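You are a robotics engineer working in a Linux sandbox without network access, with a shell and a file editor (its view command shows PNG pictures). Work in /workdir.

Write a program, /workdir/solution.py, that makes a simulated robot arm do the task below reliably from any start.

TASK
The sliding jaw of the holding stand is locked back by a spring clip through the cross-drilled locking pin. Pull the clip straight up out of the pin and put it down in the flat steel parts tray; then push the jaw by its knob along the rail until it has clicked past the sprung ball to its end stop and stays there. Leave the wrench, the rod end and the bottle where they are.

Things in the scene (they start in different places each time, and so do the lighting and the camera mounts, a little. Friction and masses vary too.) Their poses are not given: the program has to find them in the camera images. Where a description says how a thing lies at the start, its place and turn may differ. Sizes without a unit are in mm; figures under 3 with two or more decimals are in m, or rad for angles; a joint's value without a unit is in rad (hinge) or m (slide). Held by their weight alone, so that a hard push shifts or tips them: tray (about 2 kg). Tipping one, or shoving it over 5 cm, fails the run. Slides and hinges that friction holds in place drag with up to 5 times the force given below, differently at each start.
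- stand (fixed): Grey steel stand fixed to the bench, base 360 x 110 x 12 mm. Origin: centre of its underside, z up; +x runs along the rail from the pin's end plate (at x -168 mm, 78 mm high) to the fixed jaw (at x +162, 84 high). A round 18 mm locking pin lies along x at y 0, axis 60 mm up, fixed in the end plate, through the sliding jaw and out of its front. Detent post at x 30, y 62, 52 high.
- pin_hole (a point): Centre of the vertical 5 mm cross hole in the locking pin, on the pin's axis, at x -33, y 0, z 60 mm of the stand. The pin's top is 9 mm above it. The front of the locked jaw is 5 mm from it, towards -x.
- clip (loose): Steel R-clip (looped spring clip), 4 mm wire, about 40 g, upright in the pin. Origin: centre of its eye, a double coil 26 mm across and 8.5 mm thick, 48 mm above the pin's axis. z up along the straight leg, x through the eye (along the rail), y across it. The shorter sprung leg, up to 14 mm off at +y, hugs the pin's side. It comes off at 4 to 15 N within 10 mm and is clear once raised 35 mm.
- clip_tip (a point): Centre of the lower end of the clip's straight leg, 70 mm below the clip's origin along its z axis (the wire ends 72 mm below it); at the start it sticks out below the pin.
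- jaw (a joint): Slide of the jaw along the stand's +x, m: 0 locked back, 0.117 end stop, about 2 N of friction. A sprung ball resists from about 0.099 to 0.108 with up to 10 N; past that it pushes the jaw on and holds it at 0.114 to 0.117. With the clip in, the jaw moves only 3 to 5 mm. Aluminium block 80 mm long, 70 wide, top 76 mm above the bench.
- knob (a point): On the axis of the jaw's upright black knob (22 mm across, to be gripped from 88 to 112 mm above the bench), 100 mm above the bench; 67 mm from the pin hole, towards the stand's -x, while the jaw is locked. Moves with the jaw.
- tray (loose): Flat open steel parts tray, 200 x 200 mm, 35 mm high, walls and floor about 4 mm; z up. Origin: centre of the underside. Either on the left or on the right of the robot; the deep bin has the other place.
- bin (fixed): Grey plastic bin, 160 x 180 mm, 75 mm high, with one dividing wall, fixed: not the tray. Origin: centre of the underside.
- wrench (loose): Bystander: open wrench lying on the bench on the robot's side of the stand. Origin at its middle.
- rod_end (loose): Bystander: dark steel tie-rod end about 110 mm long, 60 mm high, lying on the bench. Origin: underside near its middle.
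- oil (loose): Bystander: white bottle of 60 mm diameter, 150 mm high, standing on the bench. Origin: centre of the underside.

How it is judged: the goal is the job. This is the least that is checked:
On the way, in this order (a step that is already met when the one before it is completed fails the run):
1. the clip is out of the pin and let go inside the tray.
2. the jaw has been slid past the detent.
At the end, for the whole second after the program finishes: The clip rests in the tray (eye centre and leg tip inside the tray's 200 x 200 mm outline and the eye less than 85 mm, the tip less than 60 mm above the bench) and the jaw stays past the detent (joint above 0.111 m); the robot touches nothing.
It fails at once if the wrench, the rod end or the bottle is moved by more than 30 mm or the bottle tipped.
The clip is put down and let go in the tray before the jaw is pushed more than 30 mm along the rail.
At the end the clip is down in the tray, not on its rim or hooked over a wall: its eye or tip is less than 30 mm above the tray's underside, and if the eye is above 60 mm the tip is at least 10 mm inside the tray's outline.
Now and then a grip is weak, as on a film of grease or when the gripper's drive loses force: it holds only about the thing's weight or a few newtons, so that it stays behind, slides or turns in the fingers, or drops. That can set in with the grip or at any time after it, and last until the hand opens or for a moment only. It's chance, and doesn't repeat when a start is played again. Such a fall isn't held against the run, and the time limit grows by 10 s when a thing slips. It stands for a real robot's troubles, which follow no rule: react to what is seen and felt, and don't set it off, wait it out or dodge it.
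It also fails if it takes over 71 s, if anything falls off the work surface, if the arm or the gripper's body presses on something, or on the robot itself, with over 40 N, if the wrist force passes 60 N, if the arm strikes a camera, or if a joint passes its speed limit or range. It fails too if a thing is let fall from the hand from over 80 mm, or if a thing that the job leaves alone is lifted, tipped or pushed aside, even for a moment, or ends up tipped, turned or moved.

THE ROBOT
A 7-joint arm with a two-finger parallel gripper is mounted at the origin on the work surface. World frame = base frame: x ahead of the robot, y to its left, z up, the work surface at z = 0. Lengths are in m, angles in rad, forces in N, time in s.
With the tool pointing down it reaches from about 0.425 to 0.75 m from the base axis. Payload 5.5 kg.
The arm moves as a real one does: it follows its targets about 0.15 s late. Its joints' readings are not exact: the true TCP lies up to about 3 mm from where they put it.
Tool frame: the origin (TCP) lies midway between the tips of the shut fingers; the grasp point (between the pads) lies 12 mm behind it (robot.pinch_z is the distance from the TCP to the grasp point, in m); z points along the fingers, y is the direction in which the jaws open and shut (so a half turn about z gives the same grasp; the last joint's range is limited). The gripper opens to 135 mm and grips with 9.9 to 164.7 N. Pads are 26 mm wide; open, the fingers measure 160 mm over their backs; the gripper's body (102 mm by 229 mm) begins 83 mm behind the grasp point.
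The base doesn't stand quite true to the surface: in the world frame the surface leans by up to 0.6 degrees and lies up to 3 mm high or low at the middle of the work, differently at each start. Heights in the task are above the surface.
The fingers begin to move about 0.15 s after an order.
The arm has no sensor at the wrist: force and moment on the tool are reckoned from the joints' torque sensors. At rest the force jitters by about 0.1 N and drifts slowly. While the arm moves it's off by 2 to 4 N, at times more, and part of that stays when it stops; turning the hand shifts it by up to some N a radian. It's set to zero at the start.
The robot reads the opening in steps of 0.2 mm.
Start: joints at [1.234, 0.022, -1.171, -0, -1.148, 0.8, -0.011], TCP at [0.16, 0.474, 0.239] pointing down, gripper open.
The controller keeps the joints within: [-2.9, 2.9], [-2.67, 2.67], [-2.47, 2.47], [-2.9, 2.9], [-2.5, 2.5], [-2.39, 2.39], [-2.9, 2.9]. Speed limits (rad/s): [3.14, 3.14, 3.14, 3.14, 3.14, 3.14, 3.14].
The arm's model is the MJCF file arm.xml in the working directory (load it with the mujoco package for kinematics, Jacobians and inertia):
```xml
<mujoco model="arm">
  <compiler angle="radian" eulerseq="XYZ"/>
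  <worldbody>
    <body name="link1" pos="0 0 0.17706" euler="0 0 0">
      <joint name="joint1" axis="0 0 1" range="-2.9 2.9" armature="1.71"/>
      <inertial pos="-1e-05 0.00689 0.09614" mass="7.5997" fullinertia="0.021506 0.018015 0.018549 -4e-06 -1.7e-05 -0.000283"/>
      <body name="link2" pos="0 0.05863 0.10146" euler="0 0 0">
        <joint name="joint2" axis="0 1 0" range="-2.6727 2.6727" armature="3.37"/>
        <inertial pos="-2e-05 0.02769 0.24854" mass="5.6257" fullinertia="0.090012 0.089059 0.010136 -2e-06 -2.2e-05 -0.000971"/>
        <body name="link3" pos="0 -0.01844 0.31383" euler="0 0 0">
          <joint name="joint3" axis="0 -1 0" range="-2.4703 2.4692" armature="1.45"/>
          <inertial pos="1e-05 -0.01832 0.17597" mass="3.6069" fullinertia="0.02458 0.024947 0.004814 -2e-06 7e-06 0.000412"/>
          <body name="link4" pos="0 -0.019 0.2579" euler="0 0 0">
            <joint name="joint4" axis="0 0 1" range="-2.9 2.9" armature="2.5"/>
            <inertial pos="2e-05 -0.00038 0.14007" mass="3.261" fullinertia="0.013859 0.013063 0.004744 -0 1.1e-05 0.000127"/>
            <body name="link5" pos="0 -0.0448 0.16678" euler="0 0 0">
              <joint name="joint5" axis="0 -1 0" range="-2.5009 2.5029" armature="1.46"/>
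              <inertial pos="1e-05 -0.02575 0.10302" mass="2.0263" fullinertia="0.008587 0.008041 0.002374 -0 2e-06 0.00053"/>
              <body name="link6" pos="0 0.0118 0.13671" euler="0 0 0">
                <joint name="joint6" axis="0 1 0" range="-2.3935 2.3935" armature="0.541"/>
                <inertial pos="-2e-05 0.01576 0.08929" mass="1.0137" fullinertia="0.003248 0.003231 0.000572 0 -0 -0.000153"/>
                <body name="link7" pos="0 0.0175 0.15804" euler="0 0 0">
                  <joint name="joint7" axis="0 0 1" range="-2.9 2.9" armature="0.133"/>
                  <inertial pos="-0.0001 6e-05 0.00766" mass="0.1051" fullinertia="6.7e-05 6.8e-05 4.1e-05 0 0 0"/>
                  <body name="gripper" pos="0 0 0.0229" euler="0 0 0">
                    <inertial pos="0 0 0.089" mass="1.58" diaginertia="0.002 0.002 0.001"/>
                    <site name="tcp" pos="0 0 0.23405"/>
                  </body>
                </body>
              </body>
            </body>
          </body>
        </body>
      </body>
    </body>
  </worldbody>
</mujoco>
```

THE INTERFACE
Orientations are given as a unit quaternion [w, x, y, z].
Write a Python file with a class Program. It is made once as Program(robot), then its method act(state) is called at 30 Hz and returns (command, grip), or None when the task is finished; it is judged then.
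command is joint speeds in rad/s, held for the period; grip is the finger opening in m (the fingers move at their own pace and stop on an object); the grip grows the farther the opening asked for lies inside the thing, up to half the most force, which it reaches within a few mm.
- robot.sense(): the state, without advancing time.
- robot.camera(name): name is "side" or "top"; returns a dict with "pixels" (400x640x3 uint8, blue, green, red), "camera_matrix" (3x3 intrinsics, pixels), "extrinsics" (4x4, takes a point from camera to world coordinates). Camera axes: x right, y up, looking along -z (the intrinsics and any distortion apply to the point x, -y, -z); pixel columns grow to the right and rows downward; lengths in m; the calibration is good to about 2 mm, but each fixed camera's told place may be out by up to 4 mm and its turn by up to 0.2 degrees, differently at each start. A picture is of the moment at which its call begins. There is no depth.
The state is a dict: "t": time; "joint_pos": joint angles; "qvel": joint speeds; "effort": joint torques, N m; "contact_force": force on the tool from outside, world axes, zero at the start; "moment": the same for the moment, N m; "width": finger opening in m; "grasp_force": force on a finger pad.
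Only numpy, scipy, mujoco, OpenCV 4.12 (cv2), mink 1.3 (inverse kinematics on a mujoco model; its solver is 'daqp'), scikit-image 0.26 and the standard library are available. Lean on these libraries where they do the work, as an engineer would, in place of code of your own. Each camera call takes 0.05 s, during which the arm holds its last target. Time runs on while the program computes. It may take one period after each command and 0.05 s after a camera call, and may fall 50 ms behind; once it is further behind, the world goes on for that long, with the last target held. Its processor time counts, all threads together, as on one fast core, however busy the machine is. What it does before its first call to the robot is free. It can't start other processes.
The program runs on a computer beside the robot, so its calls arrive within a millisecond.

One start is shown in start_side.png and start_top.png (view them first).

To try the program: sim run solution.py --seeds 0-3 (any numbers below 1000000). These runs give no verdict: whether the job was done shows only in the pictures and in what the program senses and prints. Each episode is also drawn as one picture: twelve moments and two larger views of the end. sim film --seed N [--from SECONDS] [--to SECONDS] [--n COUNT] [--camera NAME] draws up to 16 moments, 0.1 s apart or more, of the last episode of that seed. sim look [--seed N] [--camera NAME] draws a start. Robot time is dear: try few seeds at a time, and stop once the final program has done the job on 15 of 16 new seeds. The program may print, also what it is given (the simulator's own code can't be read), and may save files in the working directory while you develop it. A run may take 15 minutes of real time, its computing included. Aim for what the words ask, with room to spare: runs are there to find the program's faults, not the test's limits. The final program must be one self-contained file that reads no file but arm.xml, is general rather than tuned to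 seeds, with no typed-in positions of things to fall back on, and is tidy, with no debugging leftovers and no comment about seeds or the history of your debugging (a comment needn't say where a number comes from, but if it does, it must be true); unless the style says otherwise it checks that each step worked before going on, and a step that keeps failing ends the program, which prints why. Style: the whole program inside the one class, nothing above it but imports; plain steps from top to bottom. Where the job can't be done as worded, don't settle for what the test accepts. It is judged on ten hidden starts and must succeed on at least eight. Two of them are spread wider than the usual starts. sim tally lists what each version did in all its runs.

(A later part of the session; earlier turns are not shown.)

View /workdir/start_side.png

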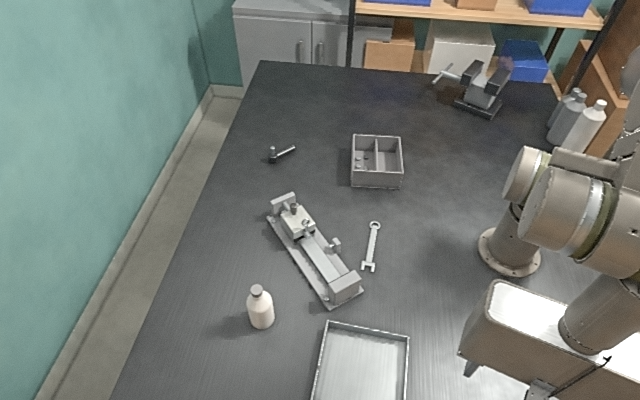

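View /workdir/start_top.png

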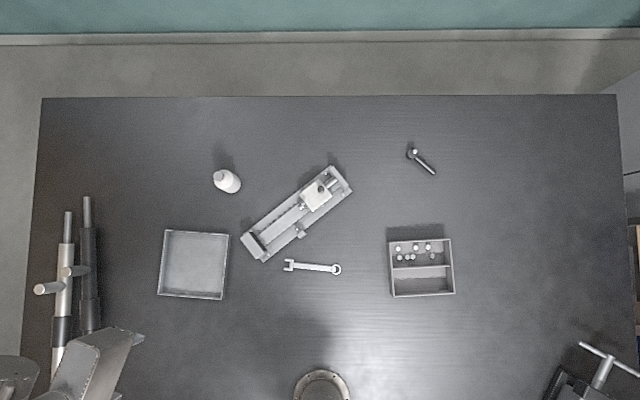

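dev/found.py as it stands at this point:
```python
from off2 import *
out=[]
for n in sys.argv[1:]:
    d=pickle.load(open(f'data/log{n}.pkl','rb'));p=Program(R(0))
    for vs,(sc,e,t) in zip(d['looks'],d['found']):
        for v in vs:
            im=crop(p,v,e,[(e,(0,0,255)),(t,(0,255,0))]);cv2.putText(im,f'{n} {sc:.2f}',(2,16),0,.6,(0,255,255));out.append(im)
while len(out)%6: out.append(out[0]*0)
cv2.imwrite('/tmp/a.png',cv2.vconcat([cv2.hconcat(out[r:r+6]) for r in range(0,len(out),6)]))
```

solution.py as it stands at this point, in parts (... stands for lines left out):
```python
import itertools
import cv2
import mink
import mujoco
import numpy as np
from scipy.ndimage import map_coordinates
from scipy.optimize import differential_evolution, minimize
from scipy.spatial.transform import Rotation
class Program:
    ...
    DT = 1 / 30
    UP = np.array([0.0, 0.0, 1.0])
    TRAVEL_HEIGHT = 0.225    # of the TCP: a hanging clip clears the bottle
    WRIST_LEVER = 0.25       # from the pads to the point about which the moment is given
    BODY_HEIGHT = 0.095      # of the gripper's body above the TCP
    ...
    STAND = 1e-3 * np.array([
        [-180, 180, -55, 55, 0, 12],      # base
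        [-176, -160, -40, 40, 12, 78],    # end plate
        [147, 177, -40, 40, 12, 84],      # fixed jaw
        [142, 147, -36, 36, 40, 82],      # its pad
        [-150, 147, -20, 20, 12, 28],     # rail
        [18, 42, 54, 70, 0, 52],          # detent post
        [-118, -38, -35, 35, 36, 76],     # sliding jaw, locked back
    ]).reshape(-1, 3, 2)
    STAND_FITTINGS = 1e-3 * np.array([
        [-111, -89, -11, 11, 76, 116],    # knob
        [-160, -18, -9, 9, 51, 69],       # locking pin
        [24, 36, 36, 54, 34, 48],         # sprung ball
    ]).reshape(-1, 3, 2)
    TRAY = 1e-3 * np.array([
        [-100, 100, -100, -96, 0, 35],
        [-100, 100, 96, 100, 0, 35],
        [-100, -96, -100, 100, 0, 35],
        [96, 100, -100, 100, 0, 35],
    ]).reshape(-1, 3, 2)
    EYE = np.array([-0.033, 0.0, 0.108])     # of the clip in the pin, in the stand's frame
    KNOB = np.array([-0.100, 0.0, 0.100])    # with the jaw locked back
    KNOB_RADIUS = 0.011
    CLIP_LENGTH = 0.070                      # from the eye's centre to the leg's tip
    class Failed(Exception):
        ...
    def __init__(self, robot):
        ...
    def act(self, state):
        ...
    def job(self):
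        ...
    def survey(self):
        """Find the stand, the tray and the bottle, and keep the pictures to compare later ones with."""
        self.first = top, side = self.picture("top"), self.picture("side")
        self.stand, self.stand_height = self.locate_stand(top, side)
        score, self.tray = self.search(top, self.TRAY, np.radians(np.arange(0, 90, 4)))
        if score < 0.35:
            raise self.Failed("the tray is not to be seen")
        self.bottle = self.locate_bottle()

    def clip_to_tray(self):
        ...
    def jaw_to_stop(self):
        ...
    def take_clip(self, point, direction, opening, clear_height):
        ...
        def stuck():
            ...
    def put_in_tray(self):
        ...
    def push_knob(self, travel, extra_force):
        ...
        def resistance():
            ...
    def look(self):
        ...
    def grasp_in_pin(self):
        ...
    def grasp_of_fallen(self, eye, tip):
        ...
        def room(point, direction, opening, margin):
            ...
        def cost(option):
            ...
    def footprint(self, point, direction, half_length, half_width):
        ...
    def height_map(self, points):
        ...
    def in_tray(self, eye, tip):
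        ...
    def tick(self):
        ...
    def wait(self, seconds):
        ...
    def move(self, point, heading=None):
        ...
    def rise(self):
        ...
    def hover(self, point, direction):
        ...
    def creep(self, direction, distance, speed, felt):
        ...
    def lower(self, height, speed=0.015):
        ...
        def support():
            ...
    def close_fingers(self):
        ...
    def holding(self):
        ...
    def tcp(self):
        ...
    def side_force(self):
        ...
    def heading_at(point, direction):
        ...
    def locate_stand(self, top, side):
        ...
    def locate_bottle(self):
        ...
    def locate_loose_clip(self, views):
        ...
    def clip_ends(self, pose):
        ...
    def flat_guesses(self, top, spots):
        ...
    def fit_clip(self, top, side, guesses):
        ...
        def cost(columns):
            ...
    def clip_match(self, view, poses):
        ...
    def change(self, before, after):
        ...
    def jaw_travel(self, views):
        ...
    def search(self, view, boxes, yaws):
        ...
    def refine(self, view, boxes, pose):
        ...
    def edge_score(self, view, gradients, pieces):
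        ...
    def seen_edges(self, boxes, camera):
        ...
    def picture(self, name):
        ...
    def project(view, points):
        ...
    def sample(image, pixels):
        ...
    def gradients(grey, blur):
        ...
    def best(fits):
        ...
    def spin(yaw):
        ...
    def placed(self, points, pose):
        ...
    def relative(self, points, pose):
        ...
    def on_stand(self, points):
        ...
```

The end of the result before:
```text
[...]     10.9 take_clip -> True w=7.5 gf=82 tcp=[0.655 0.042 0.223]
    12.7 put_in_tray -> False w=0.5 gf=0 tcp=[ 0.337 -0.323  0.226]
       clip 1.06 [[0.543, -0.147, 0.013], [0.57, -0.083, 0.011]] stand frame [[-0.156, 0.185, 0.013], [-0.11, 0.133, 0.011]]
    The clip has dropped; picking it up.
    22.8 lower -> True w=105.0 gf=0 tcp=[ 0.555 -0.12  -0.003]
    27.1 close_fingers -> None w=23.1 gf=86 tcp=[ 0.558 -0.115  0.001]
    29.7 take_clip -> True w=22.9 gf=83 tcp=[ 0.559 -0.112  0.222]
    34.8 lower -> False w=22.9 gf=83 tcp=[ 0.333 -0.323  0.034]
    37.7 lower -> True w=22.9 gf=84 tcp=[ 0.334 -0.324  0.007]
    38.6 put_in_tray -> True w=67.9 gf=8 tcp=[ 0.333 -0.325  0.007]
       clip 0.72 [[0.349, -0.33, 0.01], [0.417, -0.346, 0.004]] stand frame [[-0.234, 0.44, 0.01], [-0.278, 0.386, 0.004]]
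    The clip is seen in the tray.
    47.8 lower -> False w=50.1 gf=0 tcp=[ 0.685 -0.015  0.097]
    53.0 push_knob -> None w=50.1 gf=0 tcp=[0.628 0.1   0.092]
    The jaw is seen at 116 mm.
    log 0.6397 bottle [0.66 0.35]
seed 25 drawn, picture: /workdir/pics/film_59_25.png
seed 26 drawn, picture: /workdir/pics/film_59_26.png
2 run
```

```bash
cd /workdir; sed -i 's/if score < 0.35:/if score < 0.4:/' solution.py; sed -n 1,345p solution.py; grep -n "clip_score\|seed" solution.py; awk 'length>120' solution.py; wc -l solution.py
```

```text
import itertools

import cv2
import mink
import mujoco
import numpy as np
from scipy.ndimage import map_coordinates
from scipy.optimize import differential_evolution, minimize
from scipy.spatial.transform import Rotation


class Program:
    """Pull the clip out of the pin, put it in the tray, then push the jaw past its detent."""

    DT = 1 / 30
    UP = np.array([0.0, 0.0, 1.0])
    TRAVEL_HEIGHT = 0.225    # of the TCP: a hanging clip clears the bottle
    WRIST_LEVER = 0.25       # from the pads to the point about which the moment is given
    BODY_HEIGHT = 0.095      # of the gripper's body above the TCP

    # Shapes as boxes in the thing's own frame: x, y and z limits.
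    STAND = 1e-3 * np.array([
        [-180, 180, -55, 55, 0, 12],      # base
        [-176, -160, -40, 40, 12, 78],    # end plate
        [147, 177, -40, 40, 12, 84],      # fixed jaw
        [142, 147, -36, 36, 40, 82],      # its pad
        [-150, 147, -20, 20, 12, 28],     # rail
        [18, 42, 54, 70, 0, 52],          # detent post
        [-118, -38, -35, 35, 36, 76],     # sliding jaw, locked back
    ]).reshape(-1, 3, 2)
    STAND_FITTINGS = 1e-3 * np.array([
        [-111, -89, -11, 11, 76, 116],    # knob
        [-160, -18, -9, 9, 51, 69],       # locking pin
        [24, 36, 36, 54, 34, 48],         # sprung ball
    ]).reshape(-1, 3, 2)
    TRAY = 1e-3 * np.array([
        [-100, 100, -100, -96, 0, 35],
        [-100, 100, 96, 100, 0, 35],
        [-100, -96, -100, 100, 0, 35],
        [96, 100, -100, 100, 0, 35],
    ]).reshape(-1, 3, 2)
    EYE = np.array([-0.033, 0.0, 0.108])     # of the clip in the pin, in the stand's frame
    KNOB = np.array([-0.100, 0.0, 0.100])    # with the jaw locked back
    KNOB_RADIUS = 0.011
    CLIP_LENGTH = 0.070                      # from the eye's centre to the leg's tip

    class Failed(Exception):
        pass

    def __init__(self, robot):
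        self.robot = robot
        model = mujoco.MjModel.from_xml_path("arm.xml")
        self.target = mink.Configuration(model)
        self.actual = mink.Configuration(model)
        self.reach = mink.FrameTask("tcp", "site", position_cost=1.0, orientation_cost=0.5)
        self.posture = mink.PostureTask(model, cost=[0, 0, 0, 0.02, 0, 0, 0])
        self.posture.set_target(np.zeros(7))
        self.limits = [mink.ConfigurationLimit(model),
                       mink.VelocityLimit(model, {f"joint{i}": 2.2 for i in range(1, 8)})]
        self.state = robot.sense()
        self.target.update(self.state["joint_pos"])
        pose = self.target.get_transform_frame_to_world("tcp", "site")
        opening = pose.rotation().as_matrix()[:, 1]
        self.goal = pose.translation()
        self.heading = self.heading_at(self.goal, np.arctan2(opening[1], opening[0]))
        self.grip = self.home_grip = self.state["width"]
        self.home = self.goal.copy(), self.heading
        self.tried = []
        self.steps = self.job()

    def act(self, state):
        self.state = state
        try:
            return next(self.steps, None)
        except self.Failed as reason:
            print(f"Stopped at {state['t']:.1f} s: {reason}.")
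            return None

    # ------------------------------------------------------------------ the job

    def job(self):
        self.survey()
        yield from self.clip_to_tray()
        yield from self.jaw_to_stop()

    def survey(self):
        """Find the stand, the tray and the bottle, and keep the pictures to compare later ones with."""
        self.first = top, side = self.picture("top"), self.picture("side")
        self.stand, self.stand_height = self.locate_stand(top, side)
        score, self.tray = self.search(top, self.TRAY, np.radians(np.arange(0, 90, 4)))
        if score < 0.4:
            raise self.Failed("the tray is not to be seen")
        self.bottle = self.locate_bottle()

    def clip_to_tray(self):
        grasp = self.grasp_in_pin()
        for attempt in range(5):
            put_down = (yield from self.take_clip(*grasp)) and (yield from self.put_in_tray())
            score, eye, tip = self.locate_loose_clip((yield from self.look()))
            if score > 0.25 and self.in_tray(eye, tip):
                print("The clip is seen in the tray.")
                return
            if score < 0.5 and put_down:
                print("The clip was set down in the tray, though the cameras cannot make it out.")
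                return
            # Faint sightings can be shadows: follow them only after another try has come up empty.
            if score > (0.25 if attempt % 2 else 0.42):
                print("The clip has dropped; picking it up.")
                grasp = self.grasp_of_fallen(eye, tip)
            else:
                print("The clip is neither in the hand nor lying about; trying the pin again.")
                grasp = self.grasp_in_pin()
        raise self.Failed("the clip could not be brought to the tray")

    def jaw_to_stop(self):
        travel = 0.0
        for extra_force in (13, 18, 22):
            yield from self.push_knob(travel, extra_force)
            travel = self.jaw_travel((yield from self.look()))
            print(f"The jaw is seen at {1000 * travel:.0f} mm.")
            if travel > 0.111:
                return
        raise self.Failed("the jaw does not stay past the detent")

    def take_clip(self, point, direction, opening, clear_height):
        """Grip the clip and draw it straight up. True if it is in the fingers afterwards."""
        self.grip = opening
        yield from self.hover(point, direction)
        yield from self.move(np.append(point[:2], clear_height))
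        yield from self.lower(point[2])
        yield from self.close_fingers()
        rest = self.state["contact_force"][2]

        def stuck():
            return rest - self.state["contact_force"][2] > 24

        if not self.holding() or (yield from self.creep(self.UP, 0.04, 0.025, stuck)) or not self.holding():
            self.grip = opening
            yield from self.wait(0.5)
            return False
        yield from self.rise()
        return self.holding()

    def put_in_tray(self):
        """Set the clip on the middle of the tray's floor and let go. True if it was held to the end."""
        centre = np.append(self.tray[:2], 0.1)
        x, y = self.bottle - centre[:2]
        yield from self.hover(centre, np.arctan2(y, x) + np.pi / 2)    # the hand's flat side to the bottle
        if not self.holding():
            return False
        yield from self.move(centre)
        if not (yield from self.lower(0.03, speed=0.025)):
            yield from self.lower(-0.008)
        held = self.holding()
        self.grip = min(self.state["width"] + 0.045, 0.12)
        yield from self.wait(0.9)
        return held

    def push_knob(self, travel, extra_force):
        """Straddle the knob and push it with the rear pad until the end stop is felt.

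        The knob is not squeezed: a tight grip would make the arm fight the rail sideways and upwards.
        """
        along = self.spin(self.stand[2])[:, 0]
        knob = self.on_stand(self.KNOB) + travel * along - 0.008 * self.UP
        self.grip = 0.05
        yield from self.hover(knob, self.stand[2])
        yield from self.move(knob + 0.035 * self.UP)
        if (yield from self.lower(knob[2], speed=0.02)):
            return
        yield from self.wait(0.3)
        rest = self.side_force()

        def resistance():
            return (rest - self.side_force()) @ along

        slack = self.grip / 2 - self.KNOB_RADIUS
        free_run = max(0.088 - travel, 0.0)
        blocked = yield from self.creep(along, slack + free_run, 0.04, lambda: resistance() > 22)
        if not blocked:
            limit = np.clip(resistance(), 2, 12) + extra_force
            yield from self.creep(along, 0.145 - travel - free_run, 0.015, lambda: resistance() > limit)
        yield from self.move(self.goal - 0.008 * along)

    def look(self):
        """Take the arm back to where the first pictures were taken, and take new ones."""
        yield from self.rise()
        self.grip = self.home_grip
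        yield from self.move(*self.home)
        yield from self.wait(0.4)
        return [dict(self.picture(view["name"]), pose=view["pose"]) for view in self.first]

    # ------------------------------------------------------------------ grasps

    def grasp_in_pin(self):
        """A pinch on the flat sides of the eye: TCP point, opening direction, opening, and a height clear of it."""
        eye = self.on_stand(self.EYE)
        return eye - 0.014 * self.UP, self.stand[2], 0.04, eye[2] + 0.022

    def grasp_of_fallen(self, eye, tip):
        """The grasp (across the eye, across the legs or end to end) that leaves the hand the most room."""
        across = np.arctan2(tip[1] - eye[1], tip[0] - eye[0]) + np.pi / 2
        options = [(eye + 0.03 * (tip - eye), across + turn, 0.044, 0.002 * abs(turn))
                   for turn in np.radians([0, -20, 20, -40, 40, -60, 60])]
        options += [(eye + share * (tip - eye), across, 0.034, 0.002) for share in (0.35, 0.55, 0.75)]
        options += [(eye + 0.42 * (tip - eye) + shift * self.spin(across)[:, 0], across + np.pi / 2, 0.105,
                     0.005 + 0.2 * abs(shift)) for shift in (0, -0.005, 0.005)]
        top = self.first[0]
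        edges = np.hypot(*self.gradients(top["grey"], 1.0))

        def room(point, direction, opening, margin):
            """The lowest the TCP can go here, and how much of the bench under the fingers holds unknown things."""
            fingers = self.footprint(point, direction, opening / 2 + 0.012 + margin, 0.013 + margin)
            body = self.footprint(point, direction, 0.115 + margin, 0.051 + margin)
            ground = self.height_map(fingers)
            clutter = np.mean((self.sample(edges, self.project(top, fingers)) > 0.08) & (ground == 0))
            return max(ground.max(), self.height_map(body).max() - self.BODY_HEIGHT), clutter

        def cost(option):
            point, direction, opening, reluctance = option
            lowest, clutter = room(point, direction, opening, margin=0.003)
            repeats = sum(np.linalg.norm((point - p)[:2]) < 0.008 and abs(np.sin(direction - d)) < 0.2
                          for p, d in self.tried)
            return max(lowest - max(point[2] - 0.008, 0), 0) + 0.05 * clutter + 0.01 * repeats + reluctance

        point, direction, opening, _ = min(options, key=cost)
        self.tried.append((point, direction))
        body = self.footprint(point, direction, 0.115, 0.051)
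        if np.linalg.norm(body[:, :2] - self.bottle, axis=1).min() < 0.04:
            raise self.Failed("the clip lies too near the bottle to be picked up")
        lowest, clutter = room(point, direction, opening, margin=0.01)
        clear_height = max(lowest, point[2], 0.06 if clutter > 0.05 else 0) + 0.018
        return point - 0.035 * self.UP, direction, opening, clear_height

    def footprint(self, point, direction, half_length, half_width):
        x, y = np.meshgrid(np.arange(-half_length, half_length + 0.001, 0.003),
                           np.arange(-half_width, half_width + 0.001, 0.003))
        return self.placed(np.column_stack([x.ravel(), y.ravel(), np.zeros(x.size)]), [*point[:2], direction])

    def height_map(self, points):
        """Height of the stand, the tray's walls or the bottle over each point."""
        height = 0.15 * (np.linalg.norm(points[:, :2] - self.bottle, axis=1) < 0.04)
        for boxes, pose in ((self.STAND, self.stand), (self.STAND_FITTINGS, self.stand), (self.TRAY, self.tray)):
            local = self.relative(points, pose)[:, None, :2]
            over = ((local > boxes[:, :2, 0]) & (local < boxes[:, :2, 1])).all(-1)
            height = np.maximum(height, (over * boxes[:, 2, 1]).max(1))
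        return height

    def in_tray(self, eye, tip):
        ends = self.relative(np.array([eye, tip]), self.tray)
        return abs(ends[:, :2]).max() < 0.1 and ends[:, 2].min() < 0.028

    # ------------------------------------------------------------------ motion and touch

    def tick(self):
        """One control period towards self.goal, fingers down, opening along self.heading."""
        turn = Rotation.from_euler("yz", [np.pi, self.heading - np.pi / 2]).as_matrix()
        self.reach.set_target(mink.SE3.from_rotation_and_translation(mink.SO3.from_matrix(turn), self.goal))
        speed = mink.solve_ik(self.target, [self.reach, self.posture], self.DT, "daqp",
                              damping=1e-5, limits=self.limits)
        self.target.integrate_inplace(speed, self.DT)
        yield speed, self.grip

    def wait(self, seconds):
        for _ in range(round(seconds / self.DT)):
            yield from self.tick()

    def move(self, point, heading=None):
        """A smooth free move that swings round the base rather than cutting past it."""
        start, end = (np.array([np.hypot(*p[:2]), np.arctan2(p[1], p[0]), p[2], h]) for p, h in
                      ((self.goal, self.heading), (point, self.heading if heading is None else heading)))
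        change = end - start
        seconds = max(2.2 * np.sqrt(np.linalg.norm(point - self.goal)), 1.1 * abs(change[1]),
                      1.1 * abs(change[3] - change[1]), 0.1)
        for u in np.linspace(0, 1, round(seconds / self.DT) + 1)[1:]:
            radius, bearing, z, self.heading = start + change * u ** 3 * (10 - 15 * u + 6 * u * u)
            ceiling = max(self.TRAVEL_HEIGHT - 2 * max(radius - 0.765, 0), 0.16)    # keeps the elbow bent far out
            self.goal = np.array([radius * np.cos(bearing), radius * np.sin(bearing),
                                  z if radius < 0.765 else min(z, ceiling)])
            yield from self.tick()

    def rise(self):
        yield from self.move(np.append(self.goal[:2], self.TRAVEL_HEIGHT))

    def hover(self, point, direction):
        yield from self.move(np.append(point[:2], self.TRAVEL_HEIGHT), self.heading_at(point, direction))

    def creep(self, direction, distance, speed, felt):
        """Go straight until `felt()` (True, and the arm stops where it is) or for the whole distance."""
        count = max(1, round(distance / speed / self.DT))
        for _ in range(count):
            self.goal = self.goal + direction * distance / count
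            yield from self.tick()
            if felt():
                self.goal = self.goal + direction * ((self.tcp() - self.goal) @ direction)
                return True
        return False

    def lower(self, height, speed=0.015):
        """Go slowly down to `height`. On touching something, take the load off it again and return True."""
        yield from self.wait(0.3)
        rest = self.state["contact_force"][2]

        def support():
            return self.state["contact_force"][2] - rest

        if not (yield from self.creep(-self.UP, self.goal[2] - height, speed, lambda: support() > 7)):
            return False
        yield from self.wait(0.1)
        yield from self.creep(self.UP, 0.012, 0.012, lambda: support() < 4)
        return True

    def close_fingers(self):
        """Shut slowly, giving way along the opening, so that the hand centres itself on the thing."""
        yield from self.wait(0.3)
        across, rest = self.spin(self.heading)[:, 0], self.side_force()
        firm = 0.0
        for _ in range(round(4 / self.DT)):
            force = (self.side_force() - rest) @ across
            if abs(force) < 6:
                self.grip = max(self.grip - 0.03 * self.DT, 0.0)
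            self.goal = self.goal + across * np.clip(0.0008 * (force - np.clip(force, -1, 1)), -0.01, 0.01) * self.DT
            yield from self.tick()
            firm += self.DT * (self.grip < max(self.state["width"] - 0.007, 1e-4) and abs(force) < 6)
            if firm > 0.3:
                break
        self.grip = 0.0

    def holding(self):
        return 0.0015 < self.state["width"] < 0.095

    def tcp(self):
        self.actual.update(self.state["joint_pos"])
        return self.actual.get_transform_frame_to_world("tcp", "site").translation()

    def side_force(self):
        """Level force on the fingers, from the moment, which is steadier than the force reading."""
        return np.cross(self.UP, self.state["moment"]) / self.WRIST_LEVER

    @staticmethod
    def heading_at(point, direction):
        """Of the two hand turns that open along `direction`, the one easier on the last joint."""
        neutral = np.arctan2(point[1], point[0]) + np.pi / 2
        return neutral + (direction - neutral + np.pi / 2) % np.pi - np.pi / 2

570 solution.py
```

```bash
cd /workdir; sim run solution.py --seeds 1000-1007
```

```text
seed 1000: ran (35.59 s, 1.66 s of it while the program computed)
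  peaks (forces smoothed over 0.04 s; joint_speed as a share of its limit): {'wrist_N': 22.25, 'joint_speed': 0.54}
  printed:
    The clip is seen in the tray.
    The jaw is seen at 117 mm.
seed 1001: ran (34.67 s, 1.63 s of it while the program computed)
  peaks (forces smoothed over 0.04 s; joint_speed as a share of its limit): {'wrist_N': 19.83, 'joint_speed': 0.5}
  printed:
    The clip is seen in the tray.
    The jaw is seen at 117 mm.
seed 1002: ran (34.61 s, 1.64 s of it while the program computed)
  peaks (forces smoothed over 0.04 s; joint_speed as a share of its limit): {'wrist_N': 23.67, 'joint_speed': 0.52}
  printed:
    The clip is seen in the tray.
    The jaw is seen at 116 mm.
seed 1003: ran (33.73 s, 1.63 s of it while the program computed)
  peaks (forces smoothed over 0.04 s; joint_speed as a share of its limit): {'wrist_N': 22.98, 'joint_speed': 0.52}
  printed:
    The clip is seen in the tray.
    The jaw is seen at 117 mm.
seed 1004: ran (36.38 s, 1.71 s of it while the program computed)
  peaks (forces smoothed over 0.04 s; joint_speed as a share of its limit): {'wrist_N': 23.54, 'joint_speed': 0.53}
  printed:
    The clip is seen in the tray.
    The jaw is seen at 116 mm.
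seed 1005: ran (47.65 s, 2.28 s of it while the program computed)
  peaks (forces smoothed over 0.04 s; joint_speed as a share of its limit): {'wrist_N': 26.28, 'joint_speed': 0.45}
  printed:
    The clip is neither in the hand nor lying about; trying the pin again.
    The clip is seen in the tray.
    The jaw is seen at 117 mm.
seed 1006: ran (35.06 s, 1.56 s of it while the program computed)
  peaks (forces smoothed over 0.04 s; joint_speed as a share of its limit): {'wrist_N': 22.86, 'joint_speed': 0.53}
  printed:
    The clip is seen in the tray.
    The jaw is seen at 116 mm.
seed 1007: ran (35.66 s, 1.59 s of it while the program computed)
  peaks (forces smoothed over 0.04 s; joint_speed as a share of its limit): {'wrist_N': 22.0, 'joint_speed': 0.53}
  printed:
    The clip is seen in the tray.
    The jaw is seen at 117 mm.
seed 1000 drawn, picture: /workdir/pics/film_67_1000.png
seed 1001 drawn, picture: /workdir/pics/film_67_1001.png
seed 1002 drawn, picture: /workdir/pics/film_67_1002.png
seed 1003 drawn, picture: /workdir/pics/film_67_1003.png
seed 1004 drawn, picture: /workdir/pics/film_67_1004.png
seed 1005 drawn, picture: /workdir/pics/film_67_1005.png
seed 1006 drawn, picture: /workdir/pics/film_67_1006.png
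seed 1007 drawn, picture: /workdir/pics/film_67_1007.png
8 run
```

```bash
cd /workdir; sim run solution.py --seeds 1008-1015 | grep -v drawn; sim film --seed 1005 --from 7 --to 12 --n 12; python -c "
import cv2,glob
f=sorted(glob.glob('pics/film_*_10[01]?.png'),key=lambda s:s[-8:]);ims=[]
for x in f:
    im=cv2.imread(x)[675:,:600][110:370,70:530].copy();cv2.putText(im,x[-8:-4],(4,20),0,.7,(0,255,255),2);ims.append(im)
cv2.imwrite('/tmp/a.png',cv2.vconcat([cv2.hconcat(ims[r:r+4]) for r in range(0,16,4)]))"; sim tally
```

View /tmp/a.png

```text
seed 1008: ran (35.47 s, 1.6 s of it while the program computed)
  peaks (forces smoothed over 0.04 s; joint_speed as a share of its limit): {'wrist_N': 23.17, 'joint_speed': 0.44}
  printed:
    The clip is seen in the tray.
    The jaw is seen at 117 mm.
seed 1009: ran (46.62 s, 2.25 s of it while the program computed)
  peaks (forces smoothed over 0.04 s; joint_speed as a share of its limit): {'wrist_N': 24.2, 'joint_speed': 0.53}
  printed:
    The clip is neither in the hand nor lying about; trying the pin again.
    The clip is seen in the tray.
    The jaw is seen at 116 mm.
seed 1010: ran (35.02 s, 1.58 s of it while the program computed)
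  peaks (forces smoothed over 0.04 s; joint_speed as a share of its limit): {'wrist_N': 22.16, 'joint_speed': 0.54}
  printed:
    The clip is seen in the tray.
    The jaw is seen at 118 mm.
seed 1011: ran (35.12 s, 1.58 s of it while the program computed)
  peaks (forces smoothed over 0.04 s; joint_speed as a share of its limit): {'wrist_N': 23.55, 'joint_speed': 0.54}
  printed:
    The clip is seen in the tray.
    The jaw is seen at 117 mm.
seed 1012: ran (36.49 s, 1.62 s of it while the program computed)
  peaks (forces smoothed over 0.04 s; joint_speed as a share of its limit): {'wrist_N': 20.67, 'joint_speed': 0.54}
  printed:
    The clip is seen in the tray.
    The jaw is seen at 118 mm.
seed 1013: ran (34.69 s, 1.56 s of it while the program computed)
  peaks (forces smoothed over 0.04 s; joint_speed as a share of its limit): {'wrist_N': 24.49, 'joint_speed': 0.45}
  printed:
    The clip is seen in the tray.
    The jaw is seen at 117 mm.
seed 1014: ran (35.83 s, 1.57 s of it while the program computed)
  peaks (forces smoothed over 0.04 s; joint_speed as a share of its limit): {'wrist_N': 19.21, 'joint_speed': 0.54}
  printed:
    The clip is seen in the tray.
    The jaw is seen at 118 mm.
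seed 1015: ran (34.33 s, 1.59 s of it while the program computed)
  peaks (forces smoothed over 0.04 s; joint_speed as a share of its limit): {'wrist_N': 21.18, 'joint_speed': 0.51}
  printed:
    The clip is seen in the tray.
    The jaw is seen at 116 mm.
8 run
picture: /workdir/pics/part_2_1005.png
version 1, dev/grab.py: 2 runs, on seeds 0-1; peak wrist force 0 N, highest fall 0 mm, largest shift of a thing to be left alone 0 mm
version 2, dev/grab.py: 22 runs, on seeds 2-23; peak wrist force 0 N, highest fall 0 mm, largest shift of a thing to be left alone 0 mm
version 3, dev/v1.py: 2 runs, on seeds 0-1; peak wrist force 51 N, highest fall 34 mm, largest shift of a thing to be left alone 0 mm
version 4, dev/drop.py: 8 runs, on seeds 2-9; peak wrist force 17 N, highest fall 120 mm, largest shift of a thing to be left alone 0 mm
version 5, dev/logged.py: 4 runs, on seeds 10-13; peak wrist force 26 N, highest fall 40 mm, largest shift of a thing to be left alone 0 mm
version 6, dev/drop2.py: 8 runs, on seeds 14-21; peak wrist force 61 N, highest fall 124 mm, largest shift of a thing to be left alone 0 mm
version 7, dev/drop2.py: 4 runs, on seeds 14-17; peak wrist force 28 N, highest fall 77 mm, largest shift of a thing to be left alone 0 mm
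version 8, dev/drop2.py: 1 runs, on seeds 15; peak wrist force 22 N, highest fall 77 mm, largest shift of a thing to be left alone 0 mm
version 9, dev/drop2.py: 6 runs, on seeds 19-24; peak wrist force 26 N, highest fall 96 mm, largest shift of a thing to be left alone 0 mm
version 10, dev/drop3.py: 2 runs, on seeds 25-26; peak wrist force 43 N, highest fall 120 mm, largest shift of a thing to be left alone 0 mm
version 11, solution.py as it stands: 16 runs, on seeds 1000-1015; peak wrist force 26 N, highest fall 41 mm, largest shift of a thing to be left alone 0 mm
```

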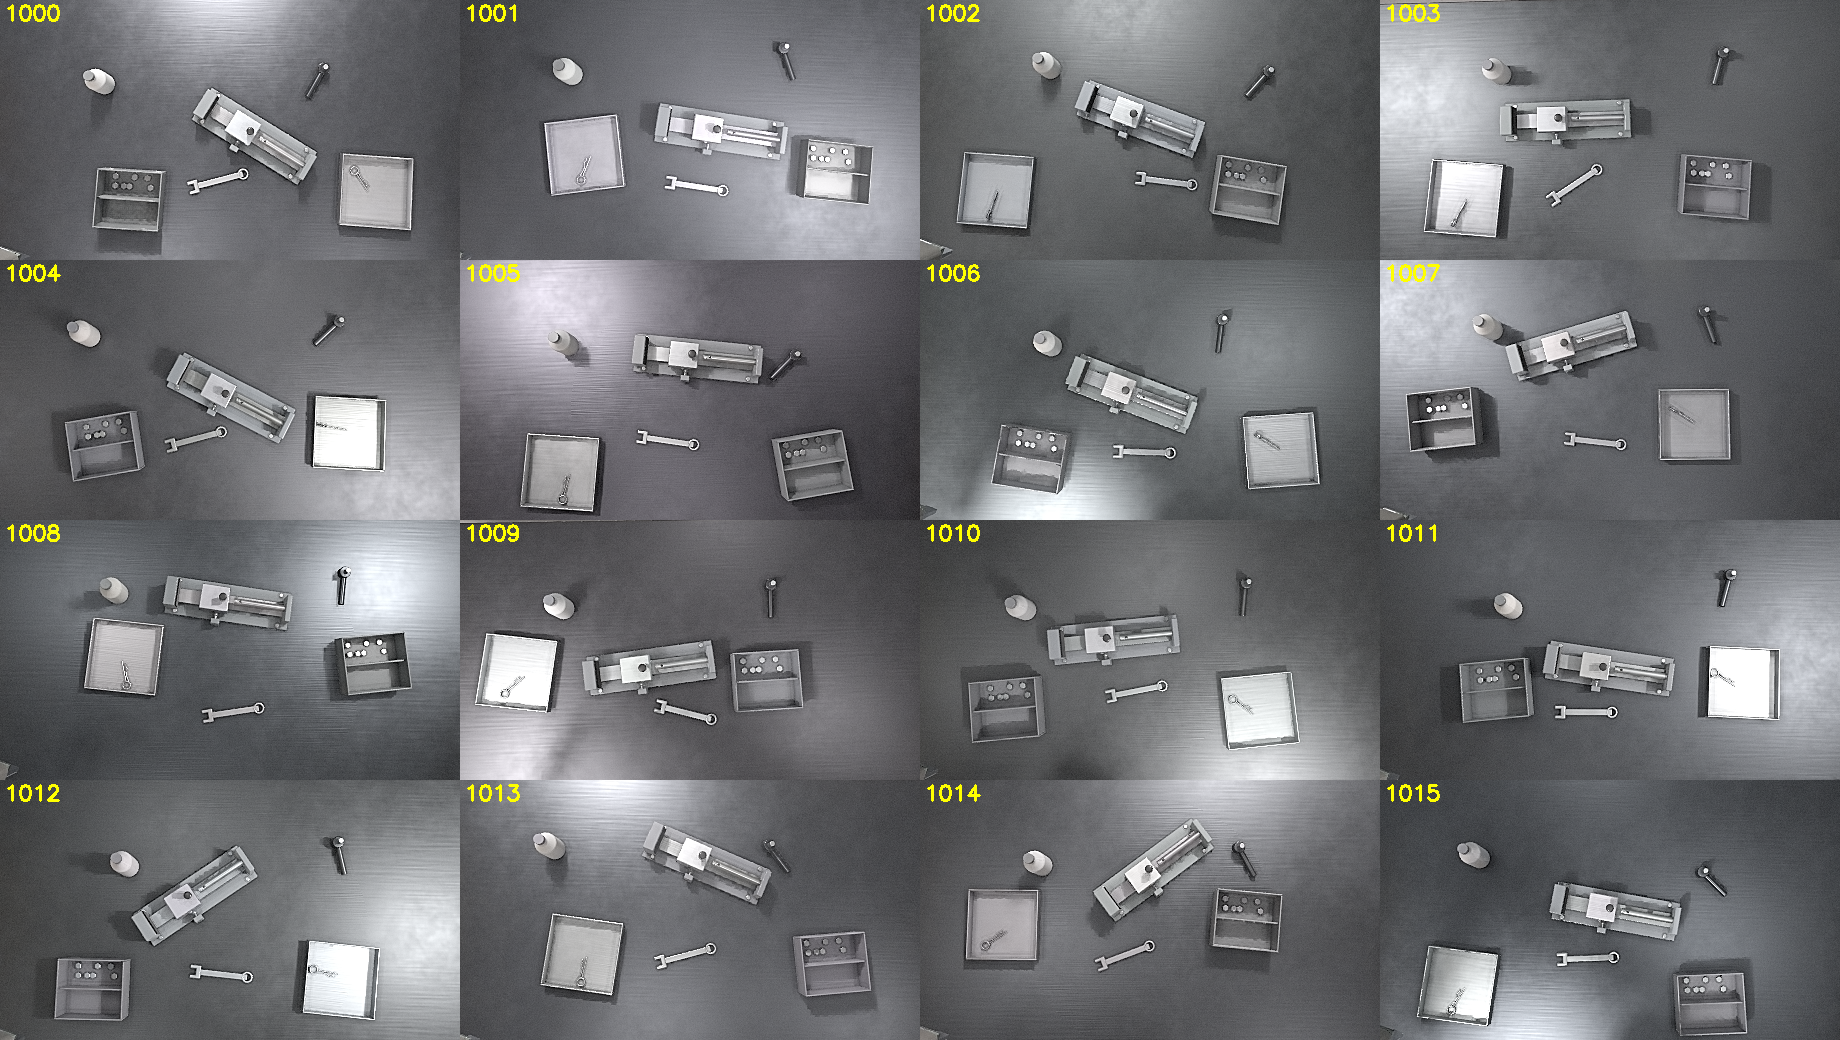

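View /workdir/pics/part_2_1005.png

```bash
cd /workdir; sim film --seed 1009 --from 7 --to 12 --n 12 | awk '{print $2}' | xargs -I{} cp {} /tmp/b.png; rm -rf __pycache__ old data; ls
```

View /tmp/b.png

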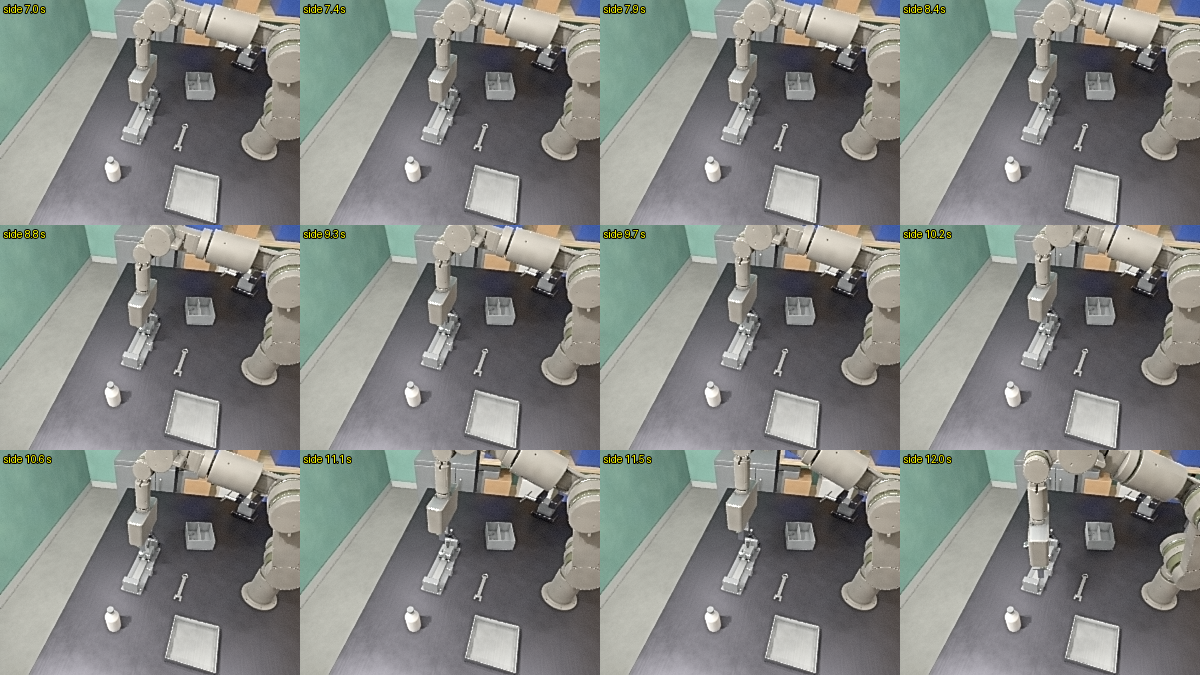

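```text
arm.xml
dev
pics
solution.py
start_side.png
start_top.png
```

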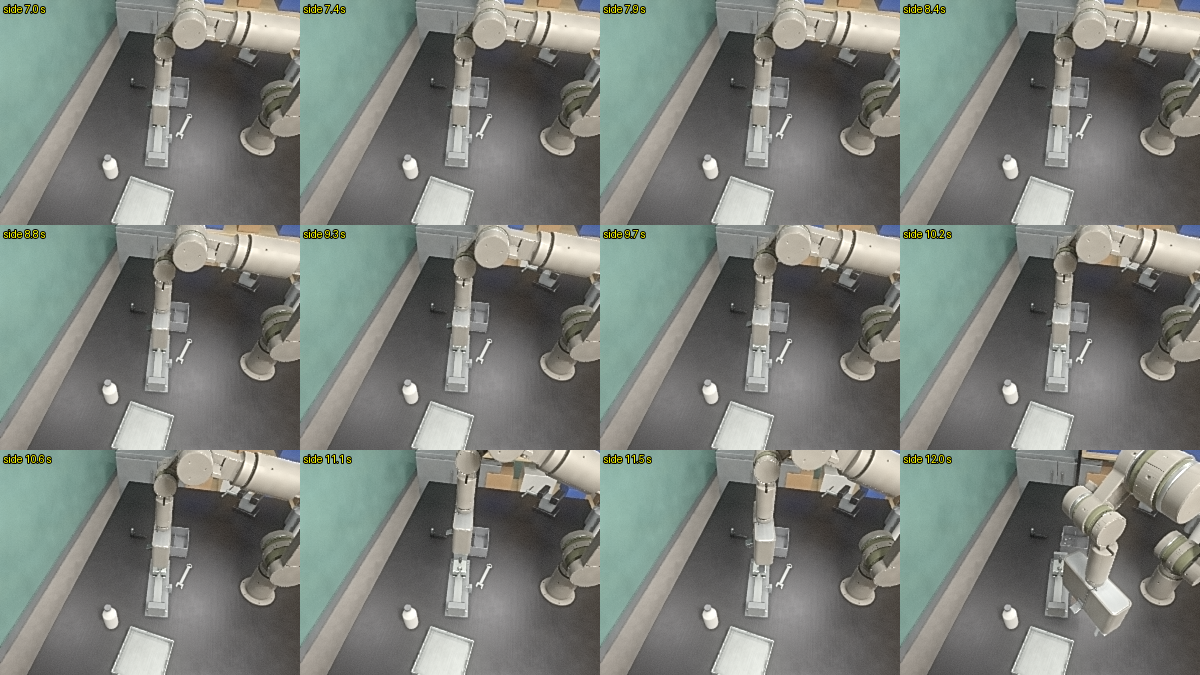

